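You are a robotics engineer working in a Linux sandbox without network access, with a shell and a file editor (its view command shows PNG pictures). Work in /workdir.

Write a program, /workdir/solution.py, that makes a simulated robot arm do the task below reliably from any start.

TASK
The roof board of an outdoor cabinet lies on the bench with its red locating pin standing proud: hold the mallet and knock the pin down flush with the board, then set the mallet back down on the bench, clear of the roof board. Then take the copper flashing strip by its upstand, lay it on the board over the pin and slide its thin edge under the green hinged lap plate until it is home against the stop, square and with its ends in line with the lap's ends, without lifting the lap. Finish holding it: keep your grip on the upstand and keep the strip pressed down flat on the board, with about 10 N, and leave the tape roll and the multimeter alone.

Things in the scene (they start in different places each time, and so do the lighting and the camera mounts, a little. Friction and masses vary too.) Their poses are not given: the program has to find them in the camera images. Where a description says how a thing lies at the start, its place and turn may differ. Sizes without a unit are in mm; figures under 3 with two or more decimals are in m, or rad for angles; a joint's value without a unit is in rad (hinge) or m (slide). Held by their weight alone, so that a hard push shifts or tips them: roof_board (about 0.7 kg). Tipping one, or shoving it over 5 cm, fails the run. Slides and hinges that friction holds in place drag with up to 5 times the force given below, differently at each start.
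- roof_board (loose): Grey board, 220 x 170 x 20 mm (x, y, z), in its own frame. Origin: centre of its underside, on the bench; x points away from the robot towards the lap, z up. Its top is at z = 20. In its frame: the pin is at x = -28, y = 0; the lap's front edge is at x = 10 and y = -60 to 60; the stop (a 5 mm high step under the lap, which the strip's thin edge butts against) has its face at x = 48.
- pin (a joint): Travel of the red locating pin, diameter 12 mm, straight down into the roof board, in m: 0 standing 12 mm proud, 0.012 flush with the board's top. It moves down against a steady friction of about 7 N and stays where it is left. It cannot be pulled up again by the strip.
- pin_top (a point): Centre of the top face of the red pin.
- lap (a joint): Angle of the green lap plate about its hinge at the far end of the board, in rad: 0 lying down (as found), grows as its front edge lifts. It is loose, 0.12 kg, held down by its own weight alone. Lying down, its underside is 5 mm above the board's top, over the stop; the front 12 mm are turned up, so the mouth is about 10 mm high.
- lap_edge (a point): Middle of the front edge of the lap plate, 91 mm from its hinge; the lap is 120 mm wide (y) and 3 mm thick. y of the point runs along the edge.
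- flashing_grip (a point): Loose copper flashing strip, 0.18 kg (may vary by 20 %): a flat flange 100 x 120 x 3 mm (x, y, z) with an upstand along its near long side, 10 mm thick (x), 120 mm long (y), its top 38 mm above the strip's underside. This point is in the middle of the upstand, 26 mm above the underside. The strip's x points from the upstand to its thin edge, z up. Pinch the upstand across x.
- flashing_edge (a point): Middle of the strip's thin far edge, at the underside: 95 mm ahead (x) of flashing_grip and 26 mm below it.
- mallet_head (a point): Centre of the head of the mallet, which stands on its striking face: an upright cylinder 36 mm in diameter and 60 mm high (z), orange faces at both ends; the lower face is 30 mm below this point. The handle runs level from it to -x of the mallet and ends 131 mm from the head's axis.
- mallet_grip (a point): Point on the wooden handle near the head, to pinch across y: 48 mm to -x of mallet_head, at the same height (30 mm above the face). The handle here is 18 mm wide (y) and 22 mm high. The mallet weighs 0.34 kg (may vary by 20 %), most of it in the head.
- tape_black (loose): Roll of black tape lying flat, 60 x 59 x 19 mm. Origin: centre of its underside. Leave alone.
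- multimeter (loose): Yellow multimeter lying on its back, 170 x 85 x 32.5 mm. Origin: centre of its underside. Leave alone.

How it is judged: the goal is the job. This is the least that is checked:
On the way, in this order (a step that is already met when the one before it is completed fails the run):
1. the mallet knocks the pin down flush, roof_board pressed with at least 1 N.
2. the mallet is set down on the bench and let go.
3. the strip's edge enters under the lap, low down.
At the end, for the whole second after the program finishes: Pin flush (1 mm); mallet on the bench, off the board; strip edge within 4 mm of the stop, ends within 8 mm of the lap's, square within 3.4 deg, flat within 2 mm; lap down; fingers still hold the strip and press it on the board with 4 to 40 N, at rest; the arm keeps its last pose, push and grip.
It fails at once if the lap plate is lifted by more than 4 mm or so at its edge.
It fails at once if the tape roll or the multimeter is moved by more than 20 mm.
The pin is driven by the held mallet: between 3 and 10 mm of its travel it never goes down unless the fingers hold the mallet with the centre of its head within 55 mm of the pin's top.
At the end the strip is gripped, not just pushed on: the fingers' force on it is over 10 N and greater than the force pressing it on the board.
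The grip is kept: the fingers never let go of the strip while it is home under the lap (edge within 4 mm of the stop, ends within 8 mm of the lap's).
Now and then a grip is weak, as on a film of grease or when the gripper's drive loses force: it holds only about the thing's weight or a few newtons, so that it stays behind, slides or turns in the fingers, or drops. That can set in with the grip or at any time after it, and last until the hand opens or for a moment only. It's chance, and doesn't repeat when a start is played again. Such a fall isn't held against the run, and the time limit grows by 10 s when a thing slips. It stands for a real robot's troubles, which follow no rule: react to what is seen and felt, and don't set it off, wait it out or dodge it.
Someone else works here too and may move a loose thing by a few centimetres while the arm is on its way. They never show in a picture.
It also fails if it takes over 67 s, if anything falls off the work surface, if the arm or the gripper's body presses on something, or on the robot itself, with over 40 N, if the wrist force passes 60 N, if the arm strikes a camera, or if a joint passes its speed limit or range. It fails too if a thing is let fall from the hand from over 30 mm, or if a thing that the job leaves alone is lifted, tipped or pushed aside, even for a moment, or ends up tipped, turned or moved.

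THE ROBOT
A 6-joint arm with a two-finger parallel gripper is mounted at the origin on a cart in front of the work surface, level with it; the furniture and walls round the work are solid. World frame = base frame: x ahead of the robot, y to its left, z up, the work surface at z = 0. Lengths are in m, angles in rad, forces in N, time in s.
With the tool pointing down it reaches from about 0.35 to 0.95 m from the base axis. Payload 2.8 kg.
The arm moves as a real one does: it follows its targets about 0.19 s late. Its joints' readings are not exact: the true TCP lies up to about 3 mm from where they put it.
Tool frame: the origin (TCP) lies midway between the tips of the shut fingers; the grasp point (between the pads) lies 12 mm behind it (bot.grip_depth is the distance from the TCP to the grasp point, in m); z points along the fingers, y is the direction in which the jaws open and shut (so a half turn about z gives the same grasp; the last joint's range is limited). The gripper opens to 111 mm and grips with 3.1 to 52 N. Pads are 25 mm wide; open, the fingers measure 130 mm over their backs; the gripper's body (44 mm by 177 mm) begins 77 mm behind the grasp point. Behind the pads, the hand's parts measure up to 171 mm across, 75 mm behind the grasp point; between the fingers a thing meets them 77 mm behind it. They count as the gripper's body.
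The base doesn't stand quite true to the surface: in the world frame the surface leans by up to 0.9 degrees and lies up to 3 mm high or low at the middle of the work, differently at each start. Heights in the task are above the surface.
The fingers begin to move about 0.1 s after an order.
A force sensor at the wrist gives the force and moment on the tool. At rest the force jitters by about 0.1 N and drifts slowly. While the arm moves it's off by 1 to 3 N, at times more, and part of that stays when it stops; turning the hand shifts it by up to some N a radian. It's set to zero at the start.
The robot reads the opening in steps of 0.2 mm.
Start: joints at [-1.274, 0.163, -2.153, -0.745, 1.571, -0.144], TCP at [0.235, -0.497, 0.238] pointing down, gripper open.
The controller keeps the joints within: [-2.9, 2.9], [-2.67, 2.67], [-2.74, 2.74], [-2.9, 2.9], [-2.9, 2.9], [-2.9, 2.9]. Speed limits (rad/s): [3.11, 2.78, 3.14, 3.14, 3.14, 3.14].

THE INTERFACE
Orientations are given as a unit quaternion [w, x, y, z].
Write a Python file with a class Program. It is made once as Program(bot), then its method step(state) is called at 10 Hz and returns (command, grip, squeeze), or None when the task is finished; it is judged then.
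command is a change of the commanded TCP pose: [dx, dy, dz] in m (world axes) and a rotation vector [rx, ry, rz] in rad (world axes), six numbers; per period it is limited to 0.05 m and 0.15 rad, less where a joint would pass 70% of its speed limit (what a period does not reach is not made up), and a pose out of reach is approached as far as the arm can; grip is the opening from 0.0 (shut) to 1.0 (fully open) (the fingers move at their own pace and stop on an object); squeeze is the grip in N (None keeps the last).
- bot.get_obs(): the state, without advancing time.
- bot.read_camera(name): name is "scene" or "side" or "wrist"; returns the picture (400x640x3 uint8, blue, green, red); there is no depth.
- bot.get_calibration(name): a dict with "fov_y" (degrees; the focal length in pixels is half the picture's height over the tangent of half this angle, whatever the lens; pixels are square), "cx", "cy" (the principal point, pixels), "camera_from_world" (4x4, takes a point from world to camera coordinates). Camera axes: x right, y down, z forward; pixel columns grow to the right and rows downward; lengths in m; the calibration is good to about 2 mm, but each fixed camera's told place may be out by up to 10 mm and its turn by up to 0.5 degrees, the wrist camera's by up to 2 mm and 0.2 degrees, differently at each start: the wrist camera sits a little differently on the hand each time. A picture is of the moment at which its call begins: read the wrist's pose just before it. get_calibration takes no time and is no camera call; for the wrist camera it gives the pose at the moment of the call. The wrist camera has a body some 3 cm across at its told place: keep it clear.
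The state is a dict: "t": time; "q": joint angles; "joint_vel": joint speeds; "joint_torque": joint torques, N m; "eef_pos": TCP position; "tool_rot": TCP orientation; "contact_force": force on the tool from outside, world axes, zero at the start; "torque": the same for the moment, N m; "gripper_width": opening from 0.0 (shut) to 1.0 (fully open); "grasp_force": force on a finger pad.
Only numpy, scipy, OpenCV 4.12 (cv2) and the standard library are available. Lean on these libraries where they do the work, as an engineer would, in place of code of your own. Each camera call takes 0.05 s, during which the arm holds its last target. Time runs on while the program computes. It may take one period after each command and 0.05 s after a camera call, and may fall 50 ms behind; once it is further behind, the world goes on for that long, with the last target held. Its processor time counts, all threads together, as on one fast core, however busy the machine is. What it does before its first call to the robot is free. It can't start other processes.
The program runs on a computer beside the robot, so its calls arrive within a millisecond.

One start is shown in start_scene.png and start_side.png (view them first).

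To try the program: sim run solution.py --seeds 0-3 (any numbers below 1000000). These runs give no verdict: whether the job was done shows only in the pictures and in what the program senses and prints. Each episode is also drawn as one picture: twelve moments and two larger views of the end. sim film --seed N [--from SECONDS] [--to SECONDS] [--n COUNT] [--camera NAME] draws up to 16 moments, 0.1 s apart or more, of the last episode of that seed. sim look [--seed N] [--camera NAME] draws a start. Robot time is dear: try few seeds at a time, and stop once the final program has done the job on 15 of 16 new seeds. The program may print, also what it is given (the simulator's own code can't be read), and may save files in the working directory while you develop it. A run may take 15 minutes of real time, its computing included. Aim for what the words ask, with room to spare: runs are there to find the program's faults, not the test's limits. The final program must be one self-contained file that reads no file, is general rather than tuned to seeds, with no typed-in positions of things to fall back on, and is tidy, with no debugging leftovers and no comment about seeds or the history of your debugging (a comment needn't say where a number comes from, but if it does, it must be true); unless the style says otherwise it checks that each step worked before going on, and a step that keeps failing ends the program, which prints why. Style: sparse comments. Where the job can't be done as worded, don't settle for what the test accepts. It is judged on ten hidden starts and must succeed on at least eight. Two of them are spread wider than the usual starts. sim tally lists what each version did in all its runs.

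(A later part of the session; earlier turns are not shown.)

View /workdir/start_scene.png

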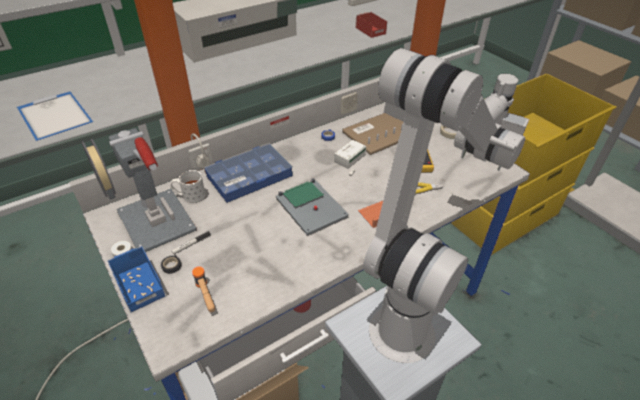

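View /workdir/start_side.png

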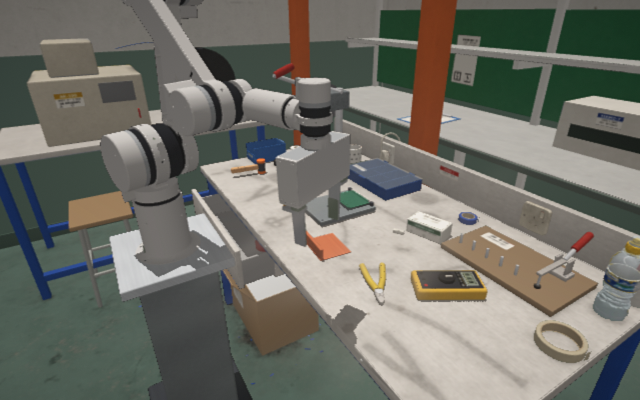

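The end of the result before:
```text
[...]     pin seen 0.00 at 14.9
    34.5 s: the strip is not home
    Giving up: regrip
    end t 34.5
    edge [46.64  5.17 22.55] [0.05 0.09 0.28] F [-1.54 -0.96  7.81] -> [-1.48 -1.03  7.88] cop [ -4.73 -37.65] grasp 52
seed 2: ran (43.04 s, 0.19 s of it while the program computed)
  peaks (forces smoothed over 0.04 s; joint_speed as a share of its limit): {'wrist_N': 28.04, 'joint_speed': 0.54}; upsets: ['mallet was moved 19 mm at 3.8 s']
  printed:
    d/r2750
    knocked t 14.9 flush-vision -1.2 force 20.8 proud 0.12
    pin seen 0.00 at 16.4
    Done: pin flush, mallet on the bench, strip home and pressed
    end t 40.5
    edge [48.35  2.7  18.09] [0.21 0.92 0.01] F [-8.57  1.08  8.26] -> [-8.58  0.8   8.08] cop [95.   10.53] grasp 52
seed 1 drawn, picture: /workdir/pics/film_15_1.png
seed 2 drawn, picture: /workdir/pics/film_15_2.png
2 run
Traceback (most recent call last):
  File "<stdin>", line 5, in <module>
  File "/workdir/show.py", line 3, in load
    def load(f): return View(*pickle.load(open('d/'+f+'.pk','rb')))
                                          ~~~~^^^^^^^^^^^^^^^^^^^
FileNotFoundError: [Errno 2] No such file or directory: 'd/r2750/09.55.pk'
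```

```bash
cd /workdir; sed -n '/^27\.[0-9]* .*touch/,/^35/p' d/r9513/log.txt | sed 's/fit_strip.//; s/g 52 9.7//; s/M \[[^]]*\]//' | cut -c1-200
```

```bash
cd /workdir; sed -n '/^29\.[0-9]* .*touch/,/^41/p' d/r2750/log.txt | sed 's/fit_strip.//; s/g 52 9.7//; s/M \[[^]]*\]//' | cut -c1-200
```

```text
27.45 lay_strip/touch_down cmd [371.73  39.6   43.12] err [-0.53  0.71  0.62] F [0. 0. 0.]   cop [-0.  0.] rp [0.  6.2] [0.12 6.32]
27.55 lay_strip/touch_down cmd [371.73  39.6   42.62] err [-0.27  0.68  1.31] F [-0.05 -0.55  0.45]   cop [24.86 48.42] rp [0.  6.2] [0.1  6.26]
27.65 lay_strip/touch_down cmd [371.73  39.6   42.12] err [0.22 0.63 2.19] F [-0.09 -0.54  0.09]   cop [13.39 44.45] rp [0.  6.2] [0.07 6.15]
27.75 lay_strip/touch_down cmd [371.73  39.6   41.62] err [0.6  0.58 2.79] F [-0.23 -0.16  0.76]   cop [40.77  7.39] rp [0.  6.2] [0.05 6.07]
27.85 lay_strip/touch_down cmd [371.73  39.6   41.12] err [0.42 0.51 2.53] F [-0.22  0.08  0.71]   cop [ 37.28 -10.16] rp [0.  6.2] [0.06 6.11]
27.95 lay_strip/touch_down cmd [371.73  39.6   40.62] err [0.21 0.03 2.12] F [-0.25 -0.47  0.29]   cop [40.35 43.64] rp [0.  6.2] [0.08 6.17]
28.05 lay_strip/touch_down cmd [371.73  39.6   40.12] err [ 0.12 -0.25  1.98] F [ 0.25 -0.08  0.54]   cop [-5.    6.55] rp [0.  6.2] [0.09 6.19]
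28.15 lay_strip/touch_down cmd [371.73  39.6   39.62] err [ 0.16 -0.38  2.  ] F [0.34 0.17 0.66]   cop [ -5.   -15.49] rp [0.  6.2] [0.08 6.19]
28.25 lay_strip/touch_down cmd [371.73  39.6   39.12] err [ 0.21 -0.44  2.05] F [-0.05 -0.43  1.07]   cop [40.52 26.19] rp [0.  6.2] [0.08 6.17]
28.35 lay_strip/nudge cmd [371.73  39.6   38.97] err [ 0.35 -0.43  1.81] F [ 0.03 -0.31  2.75]   cop [ 54.9  -11.08] rp [0.  6.2] [0.07 6.15]
28.45 lay_strip/nudge cmd [371.74  39.59  38.98] err [ 0.45 -0.44  1.42] F [-0.54 -0.33  4.84]   cop [ 80.68 -21.74] rp [0.03 6.2 ] [0.06 6.12]
   EDGE [-3.33 -0.54 19.21] [0.07 6.09 0.11] 0.98
28.55 slide_home/glide/nudge cmd [374.04  40.19  37.87] err [-1.81 -1.06  2.22] F [-1.11 -0.47  6.68]   cop [ 91.88 -21.88] rp [0.03 5.51] [0.06 6.11]
28.70 slide_home/glide/nudge cmd [376.38  40.8   36.88] err [-3.94 -1.69  3.16] F [-1.23 -0.82  5.92]   cop [ 95.   -22.12] rp [0.03 4.91] [0.05 6.06]
28.80 slide_home/glide/nudge cmd [378.74  41.41  35.9 ] err [-4.54 -1.91  4.16] F [-0.17  0.06  2.82]   cop [ 52.43 -43.76] rp [0.03 4.31] [0.07 5.65]
28.90 slide_home/glide/nudge cmd [381.1   42.02  34.92] err [-4.92 -2.14  3.89] F [-0.76 -0.42  5.02]   cop [ 84.16 -31.19] rp [0.03 3.7 ] [0.07 5.16]
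29.00 slide_home/glide/nudge cmd [383.51  42.46  33.93] err [-5.15 -2.2   3.45] F [-0.71  0.08  8.69]   cop [ 65.69 -43.5 ] rp [0.03 3.1 ] [0.07 4.62]
29.10 slide_home/glide/nudge cmd [385.93  42.9   32.94] err [-5.29 -2.22  3.38] F [-1.28 -0.2   8.09]   cop [ 87.41 -46.28] rp [0.03 2.5 ] [0.07 4.03]
29.20 slide_home/glide/nudge cmd [388.38  43.34  32.12] err [-5.53 -2.22  3.25] F [-1.81 -0.29  8.51]   cop [ 94.69 -43.71] rp [0.03 2.  ] [0.08 3.45]
29.30 slide_home/glide/nudge cmd [390.96  43.81  32.12] err [-6.04 -2.23  2.22] F [-1.92 -0.57  8.08]   cop [ 95.   -39.04] rp [0.03 2.  ] [0.08 2.88]
29.40 slide_home/glide/nudge cmd [393.54  44.28  32.27] err [-7.24 -2.28  0.79] F [-1.94  0.03 10.64]   cop [ 88.91 -51.11] rp [0.03 2.  ] [0.11 2.47]
29.50 slide_home/glide/nudge cmd [396.12  44.75  32.42] err [-8.25 -2.53 -0.51] F [-2.51  0.28 12.32]  g 53 9.9 cop [ 93.28 -46.26] rp [0.03 2.  ] [0.15 2.3 ]
29.60 slide_home/glide/nudge cmd [398.7   45.22  32.42] err [-7.22 -3.16  0.04] F [-0.76  0.21  9.62]   cop [ 64.15 -41.51] rp [0.03 2.  ] [0.1  1.96]
29.70 slide_home/glide/nudge cmd [401.28  45.68  32.42] err [-7.02 -3.85 -0.34] F [-1.5   0.35  9.97]   cop [ 78.18 -47.78] rp [0.03 2.  ] [0.09 1.86]
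29.80 slide_home/glide/nudge cmd [403.86  46.15  32.57] err [-7.3  -4.52 -1.21] F [-3.22  0.11 14.08]  g 53 9.7 cop [ 84.39 -32.58] rp [0.03 2.  ] [0.1  1.92]
29.90 slide_home/glide/nudge cmd [406.44  46.62  32.72] err [-7.15 -5.28 -1.32] F [-2.04  0.1  12.09]  g 53 9.7 cop [ 84.07 -36.43] rp [0.03 2.  ] [0.1  1.91]
30.00 slide_home/glide/nudge cmd [409.02  47.09  32.87] err [-7.11 -5.68 -1.37] F [-1.51 -0.01 11.56]  g 53 9.7 cop [ 74.92 -44.47] rp [0.03 2.  ] [0.09 1.91]
30.10 slide_home cmd [409.02  47.09  32.87] err [-4.56 -5.23 -1.31] F [-2.42  0.02 11.48]  g 53 9.7 cop [ 92.41 -48.67] rp [0.03 2.  ] [0.08 1.92]
30.20 slide_home cmd [409.02  47.09  32.87] err [-2.08 -4.79 -1.19] F [-2.13 -0.08 10.58]   cop [ 94.67 -48.71] rp [0.03 2.  ] [0.08 1.91]
   EDGE [33.41 -4.43 20.15] [ 0.07  1.9  -0.3 ] 0.94
30.30 slide_home/glide/nudge cmd [410.09  48.28  33.02] err [-1.68 -5.75 -1.18] F [-1.51  0.07 10.42]   cop [ 76.11 -48.41] rp [0.03 2.  ] [0.07 1.9 ]
30.45 slide_home/glide/nudge cmd [411.15  49.47  33.17] err [-2.18 -6.77 -1.4 ] F [-1.62 -0.25 10.51]   cop [ 80.89 -48.13] rp [0.03 2.  ] [0.08 1.92]
30.55 slide_home/glide/nudge cmd [412.22  50.66  33.32] err [-2.73 -7.52 -1.64] F [-1.58 -0.98 10.72]   cop [ 85.45 -46.41] rp [0.03 2.  ] [0.08 1.95]
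30.65 slide_home/glide/nudge cmd [413.29  51.85  33.47] err [-2.85 -7.82 -1.67] F [-1.38 -1.05 10.81]   cop [ 81.42 -49.  ] rp [0.03 2.  ] [0.07 1.94]
30.75 slide_home/glide/nudge cmd [414.53  52.07  33.47] err [-3.11 -6.95 -1.58] F [-1.87 -1.44  9.51]   cop [ 95.   -47.34] rp [0.03 2.  ] [0.07 1.95]
30.85 slide_home/glide/nudge cmd [415.77  52.29  33.47] err [-3.28 -6.05 -1.41] F [-1.62 -1.68  9.54]   cop [ 93.95 -38.89] rp [0.03 2.  ] [0.07 1.95]
30.95 slide_home/glide/nudge cmd [417.01  52.52  33.47] err [-3.49 -5.5  -1.4 ] F [-1.27 -1.27  9.09]   cop [ 83.75 -32.49] rp [0.03 2.  ] [0.07 1.97]
31.05 slide_home/glide/nudge cmd [418.25  52.74  33.47] err [-3.56 -5.24 -1.4 ] F [-1.86 -0.37  9.29]   cop [ 89.92 -48.2 ] rp [0.03 2.  ] [0.08 1.97]
31.15 slide_home/glide/nudge cmd [419.49  52.96  33.47] err [-3.58 -5.21 -1.44] F [-1.93 -0.19  9.31]   cop [ 91.89 -49.63] rp [0.03 2.  ] [0.07 1.97]
31.25 slide_home/glide/nudge cmd [420.73  53.18  33.47] err [-3.61 -5.23 -1.46] F [-1.69 -0.04  9.83]   cop [ 80.22 -46.56] rp [0.03 2.  ] [0.07 1.98]
31.35 slide_home/nudge cmd [421.22  53.27  33.47] err [-2.87 -5.08 -1.48] F [-1.84 -0.47  9.97]   cop [ 84.5  -41.47] rp [0.03 2.  ] [0.07 1.98]
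31.45 slide_home/nudge cmd [421.71  53.36  33.47] err [-2.07 -4.89 -1.45] F [-2.25 -0.77  9.92]   cop [ 93.67 -36.1 ] rp [0.03 2.  ] [0.09 1.96]
31.55 slide_home/nudge cmd [422.2   53.45  33.47] err [-1.7  -4.78 -1.47] F [-1.77 -0.56  9.56]   cop [ 85.93 -38.26] rp [0.03 2.  ] [0.1  1.96]
31.65 slide_home/nudge cmd [422.7   53.53  33.47] err [-1.58 -4.74 -1.51] F [-2.07 -0.4   9.67]   cop [ 91.88 -42.65] rp [0.03 2.  ] [0.1  1.97]
31.75 slide_home/nudge cmd [423.19  53.62  33.47] err [-1.76 -4.69 -1.62] F [-4.33 -0.47 10.55]   cop [ 92.06 -39.26] rp [0.03 2.  ] [0.12 2.  ]
31.85 press_home/nudge cmd [423.14  53.61  33.14] err [-1.75 -4.59 -1.54] F [-6.86 -0.58 11.16]   cop [ 91.14 -41.95] rp [0.03 1.8 ] [0.13 2.07]
31.95 press_home/nudge cmd [423.09  53.6   32.81] err [-1.71 -4.53 -1.37] F [-10.3   -1.97  12.52]   cop [ 90.89 -36.35] rp [0.03 1.6 ] [0.14 2.12]
32.05 press_home/nudge cmd [423.05  53.6   32.48] err [-1.68 -4.52 -1.06] F [-10.24  -2.02  12.51]   cop [ 89.92 -35.99] rp [0.03 1.4 ] [0.14 2.12]
32.15 press_home/nudge cmd [423.    53.59  32.15] err [-1.24 -4.52 -0.39] F [-10.31  -1.3   10.48]   cop [ 91.6  -46.09] rp [0.03 1.2 ] [0.12 2.03]
32.25 press_home/nudge cmd [422.96  53.58  31.82] err [ 0.24 -4.41  0.71] F [-6.03 -2.07  3.17]   cop [ 95.   -26.31] rp [0.03 1.  ] [0.08 1.67]
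32.35 press_home/nudge cmd [422.94  53.58  31.71] err [ 1.12 -4.19  0.49] F [-5.65 -1.28  2.72]   cop [ 81.38 -53.98] rp [0.03 0.93] [0.08 1.42]
32.45 press_home/nudge cmd [422.92  53.57  31.54] err [ 2.07 -4.04  0.33] F [-5.29 -0.84  1.82]   cop [ 57.25 -60.  ] rp [0.03 0.86] [0.07 1.16]
32.55 press_home/nudge cmd [422.91  53.57  31.38] err [ 2.39 -3.7   0.45] F [-1.44 -0.72  0.44]   cop [5.86 9.17] rp [0.03 0.79] [0.11 0.95]
32.65 press_home/nudge cmd [422.89  53.57  31.21] err [ 2.03 -2.67  0.96] F [-0.1  -0.68  0.16]   cop [-5. 60.] rp [0.03 0.72] [0.12 0.8 ]
32.75 press_home/nudge cmd [422.88  53.57  31.05] err [ 1.35 -1.67  1.18] F [-0.71 -0.78  0.34]   cop [25.58 31.18] rp [0.03 0.65] [0.1  0.75]
32.85 press_home/nudge cmd [422.87  53.56  30.88] err [ 0.94 -1.06  1.26] F [-0.15 -0.49  0.44]   cop [-5.   23.38] rp [0.02 0.58] [0.09 0.7 ]
32.95 press_home/nudge cmd [422.85  53.56  30.72] err [ 0.69 -0.55  1.25] F [-0.37 -0.11  1.04]   cop [-5.   14.21] rp [0.02 0.51] [0.12 0.63]
33.05 press_home/nudge cmd [422.84  53.56  30.55] err [ 0.48 -0.46  1.16] F [-0.2  -0.43  0.94]   cop [-5.   36.65] rp [0.02 0.44] [0.11 0.59]
33.15 press_home/nudge cmd [422.82  53.56  30.38] err [ 0.29 -0.47  1.11] F [-0.42 -0.38  0.78]   cop [-3.6  23.66] rp [0.02 0.37] [0.1  0.54]
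33.25 press_home/nudge cmd [422.81  53.55  30.22] err [ 0.26 -0.32  1.09] F [-0.13 -0.63  1.17]   cop [-5. 60.] rp [0.02 0.3 ] [0.11 0.47]
33.35 press_home/nudge cmd [422.79  53.55  30.05] err [ 0.28 -0.23  1.15] F [-0.52 -0.38  1.62]   cop [-3.55  2.08] rp [0.02 0.23] [0.11 0.39]
33.45 press_home/nudge cmd [422.78  53.55  29.94] err [ 0.34 -0.22  1.18] F [-0.21 -0.25  3.08]   cop [ -5.   -11.27] rp [0.02 0.16] [0.09 0.31]
33.55 press_home cmd [422.78  53.55  29.94] err [ 0.37 -0.25  1.1 ] F [-0.95  0.38  4.53]   cop [ -5.   -53.51] rp [0.02 0.16] [0.06 0.23]
33.65 press_home cmd [422.78  53.55  29.94] err [ 0.37 -0.22  1.  ] F [-1.44 -0.19  6.95]   cop [ -3.7  -43.12] rp [0.02 0.16] [0.06 0.15]
33.75 press_home cmd [422.78  53.55  29.94] err [ 0.39 -0.19  0.92] F [-1.79 -0.63  8.33]   cop [ -2.3  -43.85] rp [0.02 0.16] [0.05 0.11]
33.85 press_home cmd [422.78  53.55  29.94] err [ 0.4  -0.22  0.93] F [-1.3  -0.97  8.03]   cop [ -5.   -36.85] rp [0.02 0.16] [0.05 0.09]
33.95 press_home/nudge cmd [422.78  53.55  29.94] err [ 0.41 -0.21  0.94] F [-1.58 -1.19  7.69]   cop [ -5. -36.] rp [0.02 0.16] [0.05 0.09]
34.05 press_home/nudge cmd [422.78  53.55  29.94] err [ 0.43 -0.2   0.95] F [-1.51 -1.27  7.56]   cop [ -5.  -34.2] rp [0.02 0.16] [0.05 0.08]
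34.15 press_home/nudge cmd [422.78  53.55  29.94] err [ 0.41 -0.19  0.96] F [-1.44 -0.95  7.66]   cop [ -5.   -42.24] rp [0.02 0.16] [0.05 0.08]
34.25 press_home/nudge cmd [422.78  53.55  29.94] err [ 0.38 -0.2   0.93] F [-1.52 -1.03  7.84]   cop [ -5.   -38.68] rp [0.02 0.16] [0.05 0.09]
34.35 press_home/nudge cmd [422.78  53.55  29.94] err [ 0.41 -0.19  0.95] F [-1.19 -1.19  7.76]   cop [ -5.   -32.44] rp [0.02 0.16] [0.05 0.09]
34.45 press_home/nudge cmd [422.78  53.55  29.94] err [ 0.38 -0.2   0.95] F [-1.46 -0.9   7.83]   cop [ -5.   -41.75] rp [0.02 0.16] [0.05 0.09]
   EDGE [46.62  5.16 22.56] [0.05 0.09 0.27] 0.96
34.55  cmd [422.78  53.55  29.94] err [ 0.39 -0.15  0.92] F [-1.54 -0.96  7.81]   cop [ -3.   -40.24] rp [0.02 0.16] [0.05 0.09]
34.70  cmd [422.78  53.55  29.94] err [ 0.41 -0.19  0.96] F [-1.38 -0.99  7.99]   cop [ -5.   -39.24] rp [0.02 0.16] [0.05 0.08]
34.80  cmd [422.78  53.55  29.94] err [ 0.4  -0.18  0.94] F [-1.28 -1.14  7.82]   cop [ -5.   -37.31] rp [0.02 0.16] [0.05 0.09]
34.90  cmd [422.78  53.55  29.94] err [ 0.4  -0.2   0.93] F [-1.4  -0.95  7.87]   cop [ -5.   -40.46] rp [0.02 0.16] [0.05 0.09]
35.00  cmd [422.78  53.55  29.94] err [ 0.36 -0.18  0.91] F [-1.33 -1.26  7.94]   cop [ -5.   -32.85] rp [0.02 0.16] [0.05 0.09]
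```

```text
29.54 lay_strip/touch_down cmd [466.72  22.91  37.52] err [-0.48 -0.43  0.48] F [0. 0. 0.]   cop [-0.  0.] rp [0. 2.] [0.08 2.12]
29.64 lay_strip/touch_down cmd [466.72  22.91  37.02] err [-0.24 -0.43  1.16] F [-0.23 -0.59 -0.15]   cop [10.66 60.  ] rp [0. 2.] [0.08 2.07]
29.74 lay_strip/touch_down cmd [466.72  22.91  36.52] err [ 0.08 -0.49  1.96] F [-0.52 -0.26 -0.23]   cop [51.41 38.57] rp [0. 2.] [0.08 1.99]
29.84 lay_strip/touch_down cmd [466.72  22.91  36.02] err [ 0.57 -0.53  2.83] F [-0.67 -0.6  -0.71]   cop [53.85 60.  ] rp [0. 2.] [0.09 1.89]
29.94 lay_strip/touch_down cmd [466.72  22.91  35.52] err [ 0.8  -0.58  3.18] F [-0.7  -0.97 -0.54]   cop [62.36 60.  ] rp [0. 2.] [0.09 1.84]
30.04 lay_strip/touch_down cmd [466.72  22.91  35.02] err [ 0.38 -0.53  2.57] F [-0.4  -0.93 -0.45]   cop [24.05 60.  ] rp [0. 2.] [0.09 1.92]
30.14 lay_strip/touch_down cmd [466.72  22.91  34.52] err [ 0.18 -0.51  2.16] F [-0.42 -0.28 -0.22]   cop [39.11 36.33] rp [0. 2.] [0.09 1.97]
30.24 lay_strip/touch_down cmd [466.72  22.91  34.02] err [ 0.12 -0.48  2.02] F [ 0.02 -0.37 -0.26]   cop [-5.  33.5] rp [0. 2.] [0.09 1.99]
30.34 lay_strip/touch_down cmd [466.72  22.91  33.52] err [ 0.15 -0.48  2.04] F [-0.1  -0.5   0.01]   cop [ 6.67 44.83] rp [0. 2.] [0.08 1.98]
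30.44 lay_strip/touch_down cmd [466.72  22.91  33.02] err [ 0.13 -0.49  2.01] F [-0.14 -0.66 -0.34]   cop [ 2.01 60.  ] rp [0. 2.] [0.09 1.99]
30.54 lay_strip/touch_down cmd [466.72  22.91  32.52] err [ 0.3  -0.51  2.18] F [-0.6  -0.19  0.86]   cop [93.94 25.08] rp [0. 2.] [0.08 1.95]
30.64 lay_strip/nudge cmd [466.72  22.91  32.37] err [ 0.51 -0.51  2.  ] F [-0.99 -0.59  3.23]   cop [95.   44.62] rp [0. 2.] [0.09 1.91]
30.74 lay_strip/nudge cmd [466.72  22.9   32.35] err [ 0.69 -0.56  1.67] F [-1.29 -0.36  5.19]   cop [95.  23.5] rp [0.04 2.  ] [0.09 1.88]
   EDGE [-2.03 -0.34 16.9 ] [ 0.09  1.85 -0.05] 0.97
30.84 slide_home/glide/nudge cmd [469.41  22.51  32.35] err [-1.95 -0.17  1.36] F [-1.66 -0.22  7.07]   cop [95.   13.32] rp [0.04 2.  ] [0.09 1.87]
30.99 slide_home/glide/nudge cmd [472.1   22.12  32.35] err [-4.61  0.22  1.2 ] F [-2.41 -0.55  7.36]   cop [95.   24.88] rp [0.04 2.  ] [0.09 1.86]
31.09 slide_home/glide/nudge cmd [474.79  21.72  32.35] err [-5.33  0.49  1.82] F [-0.82 -0.66  1.62]   cop [95.   51.22] rp [0.04 2.  ] [0.13 1.68]
31.19 slide_home/glide/nudge cmd [477.48  21.33  32.35] err [-5.66  0.68  1.92] F [-0.66 -0.77  0.11]   cop [57.48 60.  ] rp [0.04 2.  ] [0.15 1.62]
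31.29 slide_home/glide/nudge cmd [480.15  20.87  32.35] err [-6.07  0.83  1.54] F [-1.03 -0.78  3.92]   cop [95.   27.89] rp [0.04 2.  ] [0.14 1.71]
31.39 slide_home/glide/nudge cmd [482.83  20.42  32.35] err [-6.25  0.99  1.31] F [-1.49 -0.23  6.18]   cop [95.    3.23] rp [0.04 2.  ] [0.14 1.77]
31.49 slide_home/glide/nudge cmd [485.51  19.97  32.35] err [-6.44  1.17  1.15] F [-1.83 -0.36  7.25]   cop [95.    7.89] rp [0.04 2.  ] [0.14 1.81]
31.59 slide_home/glide/nudge cmd [488.19  19.51  32.35] err [-6.41  1.27  1.2 ] F [-1.85 -0.92  6.41]   cop [95.   28.51] rp [0.04 2.  ] [0.14 1.81]
31.69 slide_home/glide/nudge cmd [490.86  19.06  32.35] err [-6.42  1.37  1.26] F [-2.03 -0.45  6.9 ]   cop [95.   12.83] rp [0.04 2.  ] [0.14 1.8 ]
31.79 slide_home/glide/nudge cmd [493.54  18.6   32.35] err [-6.45  1.49  1.29] F [-1.36 -0.83  6.14]   cop [93.04 25.01] rp [0.04 2.  ] [0.14 1.81]
31.89 slide_home/glide/nudge cmd [496.22  18.15  32.35] err [-6.58  1.67  1.28] F [-1.63  0.11  6.37]   cop [95.   -8.71] rp [0.04 2.  ] [0.14 1.83]
31.99 slide_home/glide/nudge cmd [498.9   17.69  32.35] err [-6.58  1.75  1.39] F [-1.42 -0.23  5.53]   cop [95.    4.09] rp [0.04 2.  ] [0.15 1.83]
32.09 slide_home/glide/nudge cmd [501.58  17.24  32.35] err [-6.7   1.87  1.43] F [-1.78 -0.76  5.95]   cop [95.   21.92] rp [0.04 2.  ] [0.14 1.85]
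32.19 slide_home/glide/nudge cmd [504.25  16.78  32.35] err [-6.8   2.05  1.17] F [-1.43  0.34  7.19]   cop [ 93.64 -13.34] rp [0.04 2.  ] [0.15 1.88]
32.29 slide_home cmd [504.25  16.78  32.35] err [-4.12  1.73  1.04] F [-1.55 -0.2   8.16]   cop [85.79  2.46] rp [0.04 2.  ] [0.14 1.89]
32.39 slide_home cmd [504.25  16.78  32.35] err [-1.52  1.39  1.09] F [-1.93  0.39  7.87]   cop [ 95.   -10.34] rp [0.04 2.  ] [0.14 1.88]
   EDGE [34.02  2.04 18.4 ] [0.15 1.88 0.17] 0.95
32.49 slide_home/glide/nudge cmd [505.49  16.13  32.35] err [-1.28  1.88  1.07] F [-2.34 -0.33  7.95]   cop [95.    7.95] rp [0.04 2.  ] [0.15 1.88]
32.64 slide_home/glide/nudge cmd [506.73  15.47  32.35] err [-1.91  2.43  1.07] F [-2.57 -0.21  7.84]   cop [95.   9.9] rp [0.04 2.  ] [0.14 1.88]
32.74 slide_home/glide/nudge cmd [507.97  14.82  32.35] err [-2.5   3.    1.07] F [-2.57 -0.35  8.1 ]   cop [95.   11.36] rp [0.04 2.  ] [0.14 1.89]
32.84 slide_home/glide/nudge cmd [509.21  14.16  32.35] err [-2.68  3.53  1.07] F [-2.75  0.41  8.03]   cop [95.   -9.59] rp [0.04 2.  ] [0.15 1.89]
32.94 slide_home/glide/nudge cmd [510.52  13.94  32.35] err [-2.83  3.6   1.09] F [-2.2  -0.54  7.76]   cop [95.   15.34] rp [0.04 2.  ] [0.15 1.88]
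33.04 slide_home/glide/nudge cmd [511.83  13.72  32.35] err [-2.94  3.69  1.08] F [-2.11 -0.1   8.27]   cop [95.    4.52] rp [0.04 2.  ] [0.15 1.88]
33.14 slide_home/glide/nudge cmd [513.15  13.49  32.35] err [-3.01  3.75  1.08] F [-2.01 -0.54  7.54]   cop [95.   14.45] rp [0.04 2.  ] [0.15 1.89]
33.24 slide_home/glide/nudge cmd [514.46  13.27  32.35] err [-3.02  3.83  1.09] F [-2.08 -0.65  7.75]   cop [95.   17.46] rp [0.04 2.  ] [0.15 1.88]
33.34 slide_home/glide/nudge cmd [515.77  13.05  32.35] err [-3.02  3.9   1.09] F [-1.89  0.18  7.99]   cop [95.   -5.56] rp [0.04 2.  ] [0.15 1.88]
33.44 slide_home/nudge cmd [516.26  12.96  32.35] err [-2.2   3.8   1.09] F [-1.77 -0.26  7.97]   cop [93.1   6.32] rp [0.04 2.  ] [0.15 1.88]
33.54 slide_home/nudge cmd [516.76  12.88  32.35] err [-1.45  3.71  1.03] F [-2.49  0.02  7.79]   cop [95.    1.58] rp [0.04 2.  ] [0.15 1.89]
33.64 slide_home/nudge cmd [517.25  12.79  32.35] err [-0.99  3.7   1.06] F [-2.07  0.22  7.93]   cop [95.   -7.01] rp [0.04 2.  ] [0.15 1.89]
33.74 slide_home/nudge cmd [517.74  12.71  32.35] err [-0.84  3.71  1.07] F [-2.46 -0.8   7.94]   cop [95.   17.69] rp [0.04 2.  ] [0.15 1.89]
33.84 slide_home/nudge cmd [518.24  12.63  32.35] err [-0.74  3.72  1.1 ] F [-2.33 -0.34  7.79]   cop [95.   11.67] rp [0.04 2.  ] [0.15 1.88]
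33.94 slide_home/nudge cmd [518.73  12.54  32.35] err [-0.8   3.72  1.06] F [-1.77 -0.84  7.57]   cop [94.8  20.75] rp [0.04 2.  ] [0.15 1.89]
34.04 slide_home/nudge cmd [519.22  12.46  32.35] err [-0.94  3.83  0.96] F [-4.3   1.04  9.08]   cop [90.22  4.94] rp [0.04 2.  ] [0.15 1.92]
34.14 press_home/nudge cmd [519.17  12.47  32.02] err [-0.86  3.83  1.04] F [-7.33  2.39 11.1 ]   cop [88.94  2.1 ] rp [0.04 1.8 ] [0.15 1.97]
34.24 press_home/nudge cmd [519.11  12.48  31.68] err [-0.81  3.89  1.17] F [-9.83  2.4  12.17]  g 53 9.9 cop [86.68  4.1 ] rp [0.05 1.6 ] [0.17 2.02]
34.34 press_home/nudge cmd [519.06  12.49  31.35] err [-0.96  3.91  0.94] F [-3.86  1.86 12.31]  g 53 9.9 cop [92.6   2.14] rp [0.05 1.4 ] [0.17 2.08]
34.44 press_home/nudge cmd [519.01  12.5   31.01] err [-1.03  3.94  0.55] F [-10.47   2.81  15.57]  g 53 9.9 cop [93.58  0.18] rp [0.05 1.2 ] [0.17 2.08]
34.54 press_home/nudge cmd [518.96  12.5   30.67] err [-0.33  3.84  0.64] F [-18.14   2.99  20.5 ]  g 53 9.9 cop [70.77  0.55] rp [0.05 1.  ] [0.17 1.9 ]
34.64 press_home/nudge cmd [518.94  12.51  30.56] err [0.78 3.66 0.81] F [-16.58   1.39  18.36]  g 53 9.9 cop [69.23  5.97] rp [0.05 0.93] [0.18 1.61]
34.74 press_home/nudge cmd [518.92  12.51  30.44] err [1.88 3.5  0.93] F [-17.01   1.44  17.83]  g 52 9.9 cop [73.18  3.86] rp [0.05 0.86] [0.19 1.32]
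34.84 press_home cmd [518.92  12.51  30.44] err [2.2  3.45 0.81] F [-16.77   1.09  21.81]  g 52 9.9 cop [51.81  5.34] rp [0.05 0.86] [0.2  1.14]
34.94 press_home cmd [518.92  12.51  30.44] err [2.26 3.5  0.81] F [-17.57   1.24  22.39]   cop [50.77  4.82] rp [0.05 0.86] [0.21 1.02]
35.04 press_home cmd [518.92  12.51  30.44] err [2.25 3.47 0.8 ] F [-17.82   1.31  23.25]   cop [44.38  3.85] rp [0.05 0.86] [0.21 0.96]
35.14 press_home cmd [518.92  12.51  30.44] err [2.29 3.47 0.82] F [-17.69   1.23  22.75]   cop [47.86  4.37] rp [0.05 0.86] [0.21 0.94]
35.24 press_home/nudge cmd [518.92  12.51  30.51] err [2.23 3.49 0.72] F [-17.61   1.21  22.52]   cop [48.08  4.35] rp [0.05 0.86] [0.21 0.94]
35.34 press_home/nudge cmd [518.92  12.51  30.58] err [2.23 3.47 0.65] F [-17.57   1.06  22.36]   cop [47.02  6.15] rp [0.05 0.86] [0.2  0.94]
35.44 press_home/nudge cmd [518.92  12.51  30.65] err [2.26 3.45 0.6 ] F [-17.43   1.16  22.48]   cop [46.55  4.54] rp [0.05 0.86] [0.21 0.93]
35.54 press_home/nudge cmd [518.92  12.51  30.72] err [2.26 3.46 0.52] F [-17.48   1.27  22.26]   cop [47.45  3.32] rp [0.05 0.86] [0.21 0.94]
35.64 press_home/nudge cmd [518.92  12.51  30.79] err [2.28 3.47 0.46] F [-17.39   1.2   22.37]   cop [46.62  3.61] rp [0.05 0.86] [0.2  0.93]
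35.74 press_home/nudge cmd [518.92  12.51  30.86] err [2.24 3.48 0.36] F [-17.6    1.35  22.35]   cop [48.6   2.93] rp [0.05 0.86] [0.21 0.94]
35.84 press_home/nudge cmd [518.92  12.51  30.93] err [2.27 3.48 0.32] F [-17.42   1.25  22.24]   cop [46.23  3.26] rp [0.05 0.86] [0.21 0.94]
35.94 press_home/nudge cmd [518.92  12.51  31.  ] err [2.25 3.48 0.23] F [-17.54   1.37  22.26]   cop [48.43  2.99] rp [0.05 0.86] [0.21 0.94]
36.04 press_home/nudge cmd [518.92  12.51  31.07] err [2.25 3.5  0.17] F [-17.39   1.33  22.39]   cop [46.66  3.34] rp [0.05 0.86] [0.21 0.94]
36.14 press_home/nudge cmd [518.92  12.51  31.14] err [2.26 3.43 0.1 ] F [-17.42   1.23  22.44]   cop [46.3   3.86] rp [0.05 0.86] [0.2  0.94]
36.24 press_home/nudge cmd [518.92  12.51  31.21] err [2.24 3.48 0.01] F [-17.34   1.18  22.28]   cop [45.35  4.48] rp [0.05 0.86] [0.21 0.94]
36.34 press_home/nudge cmd [518.92  12.51  31.28] err [ 2.29  3.46 -0.03] F [-17.39   1.21  22.34]   cop [46.72  4.38] rp [0.05 0.86] [0.21 0.93]
36.44 press_home/nudge cmd [518.92  12.51  31.35] err [ 2.29  3.47 -0.08] F [-17.6    1.14  22.38]   cop [48.63  5.4 ] rp [0.05 0.86] [0.21 0.93]
36.54 press_home/nudge cmd [518.92  12.51  31.42] err [ 2.26  3.47 -0.16] F [-17.58   1.1   22.48]   cop [47.78  5.63] rp [0.05 0.86] [0.21 0.93]
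36.64 press_home/nudge cmd [518.92  12.51  31.49] err [ 2.29  3.49 -0.23] F [-17.39   1.18  22.12]   cop [46.83  4.39] rp [0.05 0.86] [0.21 0.93]
36.74 press_home/nudge cmd [518.92  12.51  31.56] err [ 2.24  3.48 -0.35] F [-17.46   1.11  22.56]   cop [46.77  6.2 ] rp [0.05 0.86] [0.21 0.94]
36.84 press_home/nudge cmd [518.92  12.51  31.63] err [ 2.29  3.47 -0.37] F [-17.67   1.35  22.14]   cop [48.91  2.88] rp [0.05 0.86] [0.21 0.93]
36.94 press_home/nudge cmd [518.92  12.51  31.7 ] err [ 2.24  3.5  -0.49] F [-17.23   1.05  22.47]   cop [44.01  5.72] rp [0.05 0.86] [0.21 0.94]
37.04 press_home/nudge cmd [518.92  12.51  31.77] err [ 2.24  3.45 -0.55] F [-17.46   1.23  22.37]   cop [46.97  3.58] rp [0.05 0.86] [0.21 0.94]
37.14 press_home/nudge cmd [518.92  12.51  31.84] err [ 2.26  3.47 -0.59] F [-17.46   1.41  22.28]   cop [47.56  2.5 ] rp [0.05 0.86] [0.21 0.93]
37.24 press_home/nudge cmd [518.92  12.51  31.91] err [ 2.28  3.48 -0.65] F [-17.41   1.18  22.5 ]   cop [46.67  3.42] rp [0.05 0.86] [0.21 0.93]
37.34 press_home/nudge cmd [518.92  12.51  31.98] err [ 2.25  3.46 -0.74] F [-17.33   1.31  22.33]   cop [45.78  3.39] rp [0.05 0.86] [0.21 0.94]
37.44 press_home/nudge cmd [518.92  12.51  32.05] err [ 2.25  3.45 -0.8 ] F [-17.51   1.13  22.33]   cop [47.94  4.69] rp [0.05 0.86] [0.21 0.94]
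37.54 press_home/nudge cmd [518.92  12.51  32.12] err [ 2.27  3.45 -0.86] F [-17.56   1.3   22.32]   cop [48.54  2.98] rp [0.05 0.86] [0.21 0.93]
37.64 press_home/nudge cmd [518.92  12.51  32.19] err [ 2.27  3.45 -0.94] F [-17.43   1.33  22.28]   cop [47.88  3.43] rp [0.05 0.86] [0.21 0.94]
37.74 press_home/nudge cmd [518.92  12.51  32.26] err [ 2.22  3.47 -1.04] F [-17.57   1.11  22.26]   cop [48.13  5.37] rp [0.05 0.86] [0.21 0.94]
37.84 press_home/nudge cmd [518.92  12.51  32.33] err [ 2.25  3.5  -1.08] F [-17.42   1.07  22.19]   cop [47.1   6.23] rp [0.05 0.86] [0.21 0.94]
37.94 press_home/nudge cmd [518.92  12.51  32.4 ] err [ 2.25  3.45 -1.16] F [-17.54   1.22  22.35]   cop [48.16  3.82] rp [0.05 0.86] [0.21 0.94]
38.04 press_home/nudge cmd [518.92  12.51  32.47] err [ 2.26  3.46 -1.22] F [-17.49   1.23  22.46]   cop [47.06  4.12] rp [0.05 0.86] [0.21 0.94]
38.14 press_home/nudge cmd [518.92  12.51  32.54] err [ 2.26  3.47 -1.29] F [-17.44   1.29  22.32]   cop [46.66  3.41] rp [0.05 0.86] [0.21 0.94]
38.24 press_home/nudge cmd [518.92  12.51  32.61] err [ 2.24  3.48 -1.37] F [-17.46   1.21  22.3 ]   cop [47.17  3.97] rp [0.05 0.86] [0.21 0.94]
38.34 press_home/nudge cmd [518.92  12.51  32.68] err [ 2.25  3.47 -1.46] F [-17.32   1.25  22.5 ]   cop [45.2   4.58] rp [0.05 0.86] [0.21 0.94]
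38.44 press_home/nudge cmd [518.92  12.51  32.75] err [ 2.27  3.43 -1.52] F [-17.25   0.98  22.43]   cop [44.93  5.53] rp [0.05 0.86] [0.21 0.94]
38.54 press_home/nudge cmd [518.92  12.51  32.82] err [ 2.3   3.48 -1.55] F [-17.32   1.23  22.33]   cop [45.86  4.04] rp [0.05 0.86] [0.21 0.93]
38.64 press_home/nudge cmd [518.92  12.51  32.89] err [ 2.22  3.48 -1.65] F [-17.5    1.3   22.32]   cop [47.57  3.49] rp [0.05 0.86] [0.21 0.94]
38.74 press_home/nudge cmd [518.92  12.51  32.96] err [ 2.28  3.49 -1.69] F [-17.37   1.27  22.46]   cop [45.7   3.66] rp [0.05 0.86] [0.21 0.93]
38.84 press_home/nudge cmd [518.92  12.51  33.03] err [ 2.26  3.48 -1.79] F [-17.47   1.31  22.26]   cop [47.18  3.67] rp [0.05 0.86] [0.21 0.94]
38.94 press_home/nudge cmd [518.92  12.51  33.1 ] err [ 2.28  3.48 -1.85] F [-17.31   1.18  22.58]   cop [45.28  4.62] rp [0.05 0.86] [0.21 0.93]
39.04 press_home/nudge cmd [518.92  12.51  33.17] err [ 2.24  3.48 -1.94] F [-17.32   1.2   22.23]   cop [46.1   4.75] rp [0.05 0.86] [0.21 0.94]
39.14 press_home/nudge cmd [518.92  12.51  33.24] err [ 2.26  3.47 -1.99] F [-17.51   1.24  22.39]   cop [48.    4.03] rp [0.05 0.86] [0.21 0.94]
39.24 press_home/nudge cmd [518.92  12.51  33.31] err [ 2.22  3.47 -2.09] F [-17.46   1.05  22.44]   cop [47.93  5.51] rp [0.05 0.86] [0.21 0.94]
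39.34 press_home/nudge cmd [518.92  12.51  33.38] err [ 2.27  3.46 -2.13] F [-17.3    1.3   22.31]   cop [46.33  2.98] rp [0.05 0.86] [0.21 0.93]
39.44 press_home/nudge cmd [518.92  12.51  33.45] err [ 2.25  3.48 -2.22] F [-17.29   1.05  22.3 ]   cop [45.12  5.5 ] rp [0.05 0.86] [0.21 0.94]
39.54 press_home/nudge cmd [518.92  12.51  33.52] err [ 2.26  3.45 -2.27] F [-17.64   1.27  22.57]   cop [48.65  4.67] rp [0.05 0.86] [0.21 0.94]
39.64 press_home/nudge cmd [518.92  12.51  33.59] err [ 2.25  3.49 -2.36] F [-17.38   1.15  22.37]   cop [46.66  5.08] rp [0.05 0.86] [0.21 0.94]
39.74 press_home/nudge cmd [518.92  12.51  33.66] err [ 2.25  3.47 -2.45] F [-17.5    1.25  22.23]   cop [47.92  4.42] rp [0.05 0.86] [0.21 0.94]
39.84 press_home/nudge cmd [518.92  12.51  33.73] err [ 2.28  3.47 -2.38] F [-14.64   1.17  12.72]   cop [78.51  7.44] rp [0.05 0.86] [0.21 0.93]
39.94 press_home/nudge cmd [518.92  12.51  33.73] err [ 2.29  3.44 -2.28] F [-7.88  1.29  8.55]   cop [95.   -1.79] rp [0.05 0.86] [0.21 0.92]
40.04 press_home/nudge cmd [518.92  12.51  33.73] err [ 2.29  3.5  -2.27] F [-8.37  0.84  8.33]   cop [95.    7.43] rp [0.05 0.86] [0.21 0.92]
40.14 press_home/nudge cmd [518.92  12.51  33.73] err [ 2.27  3.46 -2.24] F [-8.46  0.85  8.2 ]   cop [95.   10.49] rp [0.05 0.86] [0.21 0.92]
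40.24 press_home/nudge cmd [518.92  12.51  33.73] err [ 2.35  3.46 -2.19] F [-8.89  1.09  8.46]   cop [95.   1.9] rp [0.05 0.86] [0.21 0.91]
40.34 press_home/nudge cmd [518.92  12.51  33.73] err [ 2.31  3.45 -2.2 ] F [-8.63  1.07  8.26]   cop [95.    3.42] rp [0.05 0.86] [0.21 0.91]
40.44 press_home/nudge cmd [518.92  12.51  33.73] err [ 2.27  3.45 -2.23] F [-8.83  0.94  8.59]   cop [95.    6.76] rp [0.05 0.86] [0.21 0.92]
   EDGE [48.4   2.73 18.01] [0.21 0.92 0.03] 0.95
40.54  cmd [518.92  12.51  33.73] err [ 2.3   3.48 -2.22] F [-8.57  1.08  8.26]   cop [95.    2.08] rp [0.05 0.86] [0.21 0.92]
40.69  cmd [518.92  12.51  33.73] err [ 2.3   3.48 -2.22] F [-8.6   0.89  8.35]   cop [95.    7.23] rp [0.05 0.86] [0.21 0.92]
40.79  cmd [518.92  12.51  33.73] err [ 2.26  3.44 -2.26] F [-8.54  1.18  8.47]   cop [95.  -0.2] rp [0.05 0.86] [0.21 0.92]
40.89  cmd [518.92  12.51  33.73] err [ 2.29  3.48 -2.23] F [-8.73  1.1   8.33]   cop [95.   1.7] rp [0.05 0.86] [0.21 0.92]
40.99  cmd [518.92  12.51  33.73] err [ 2.28  3.48 -2.25] F [-8.54  0.92  8.45]   cop [94.9   6.18] rp [0.05 0.86] [0.21 0.92]
41.09  cmd [518.92  12.51  33.73] err [ 2.28  3.5  -2.22] F [-8.68  1.15  8.27]   cop [95.    0.43] rp [0.05 0.86] [0.22 0.92]
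```

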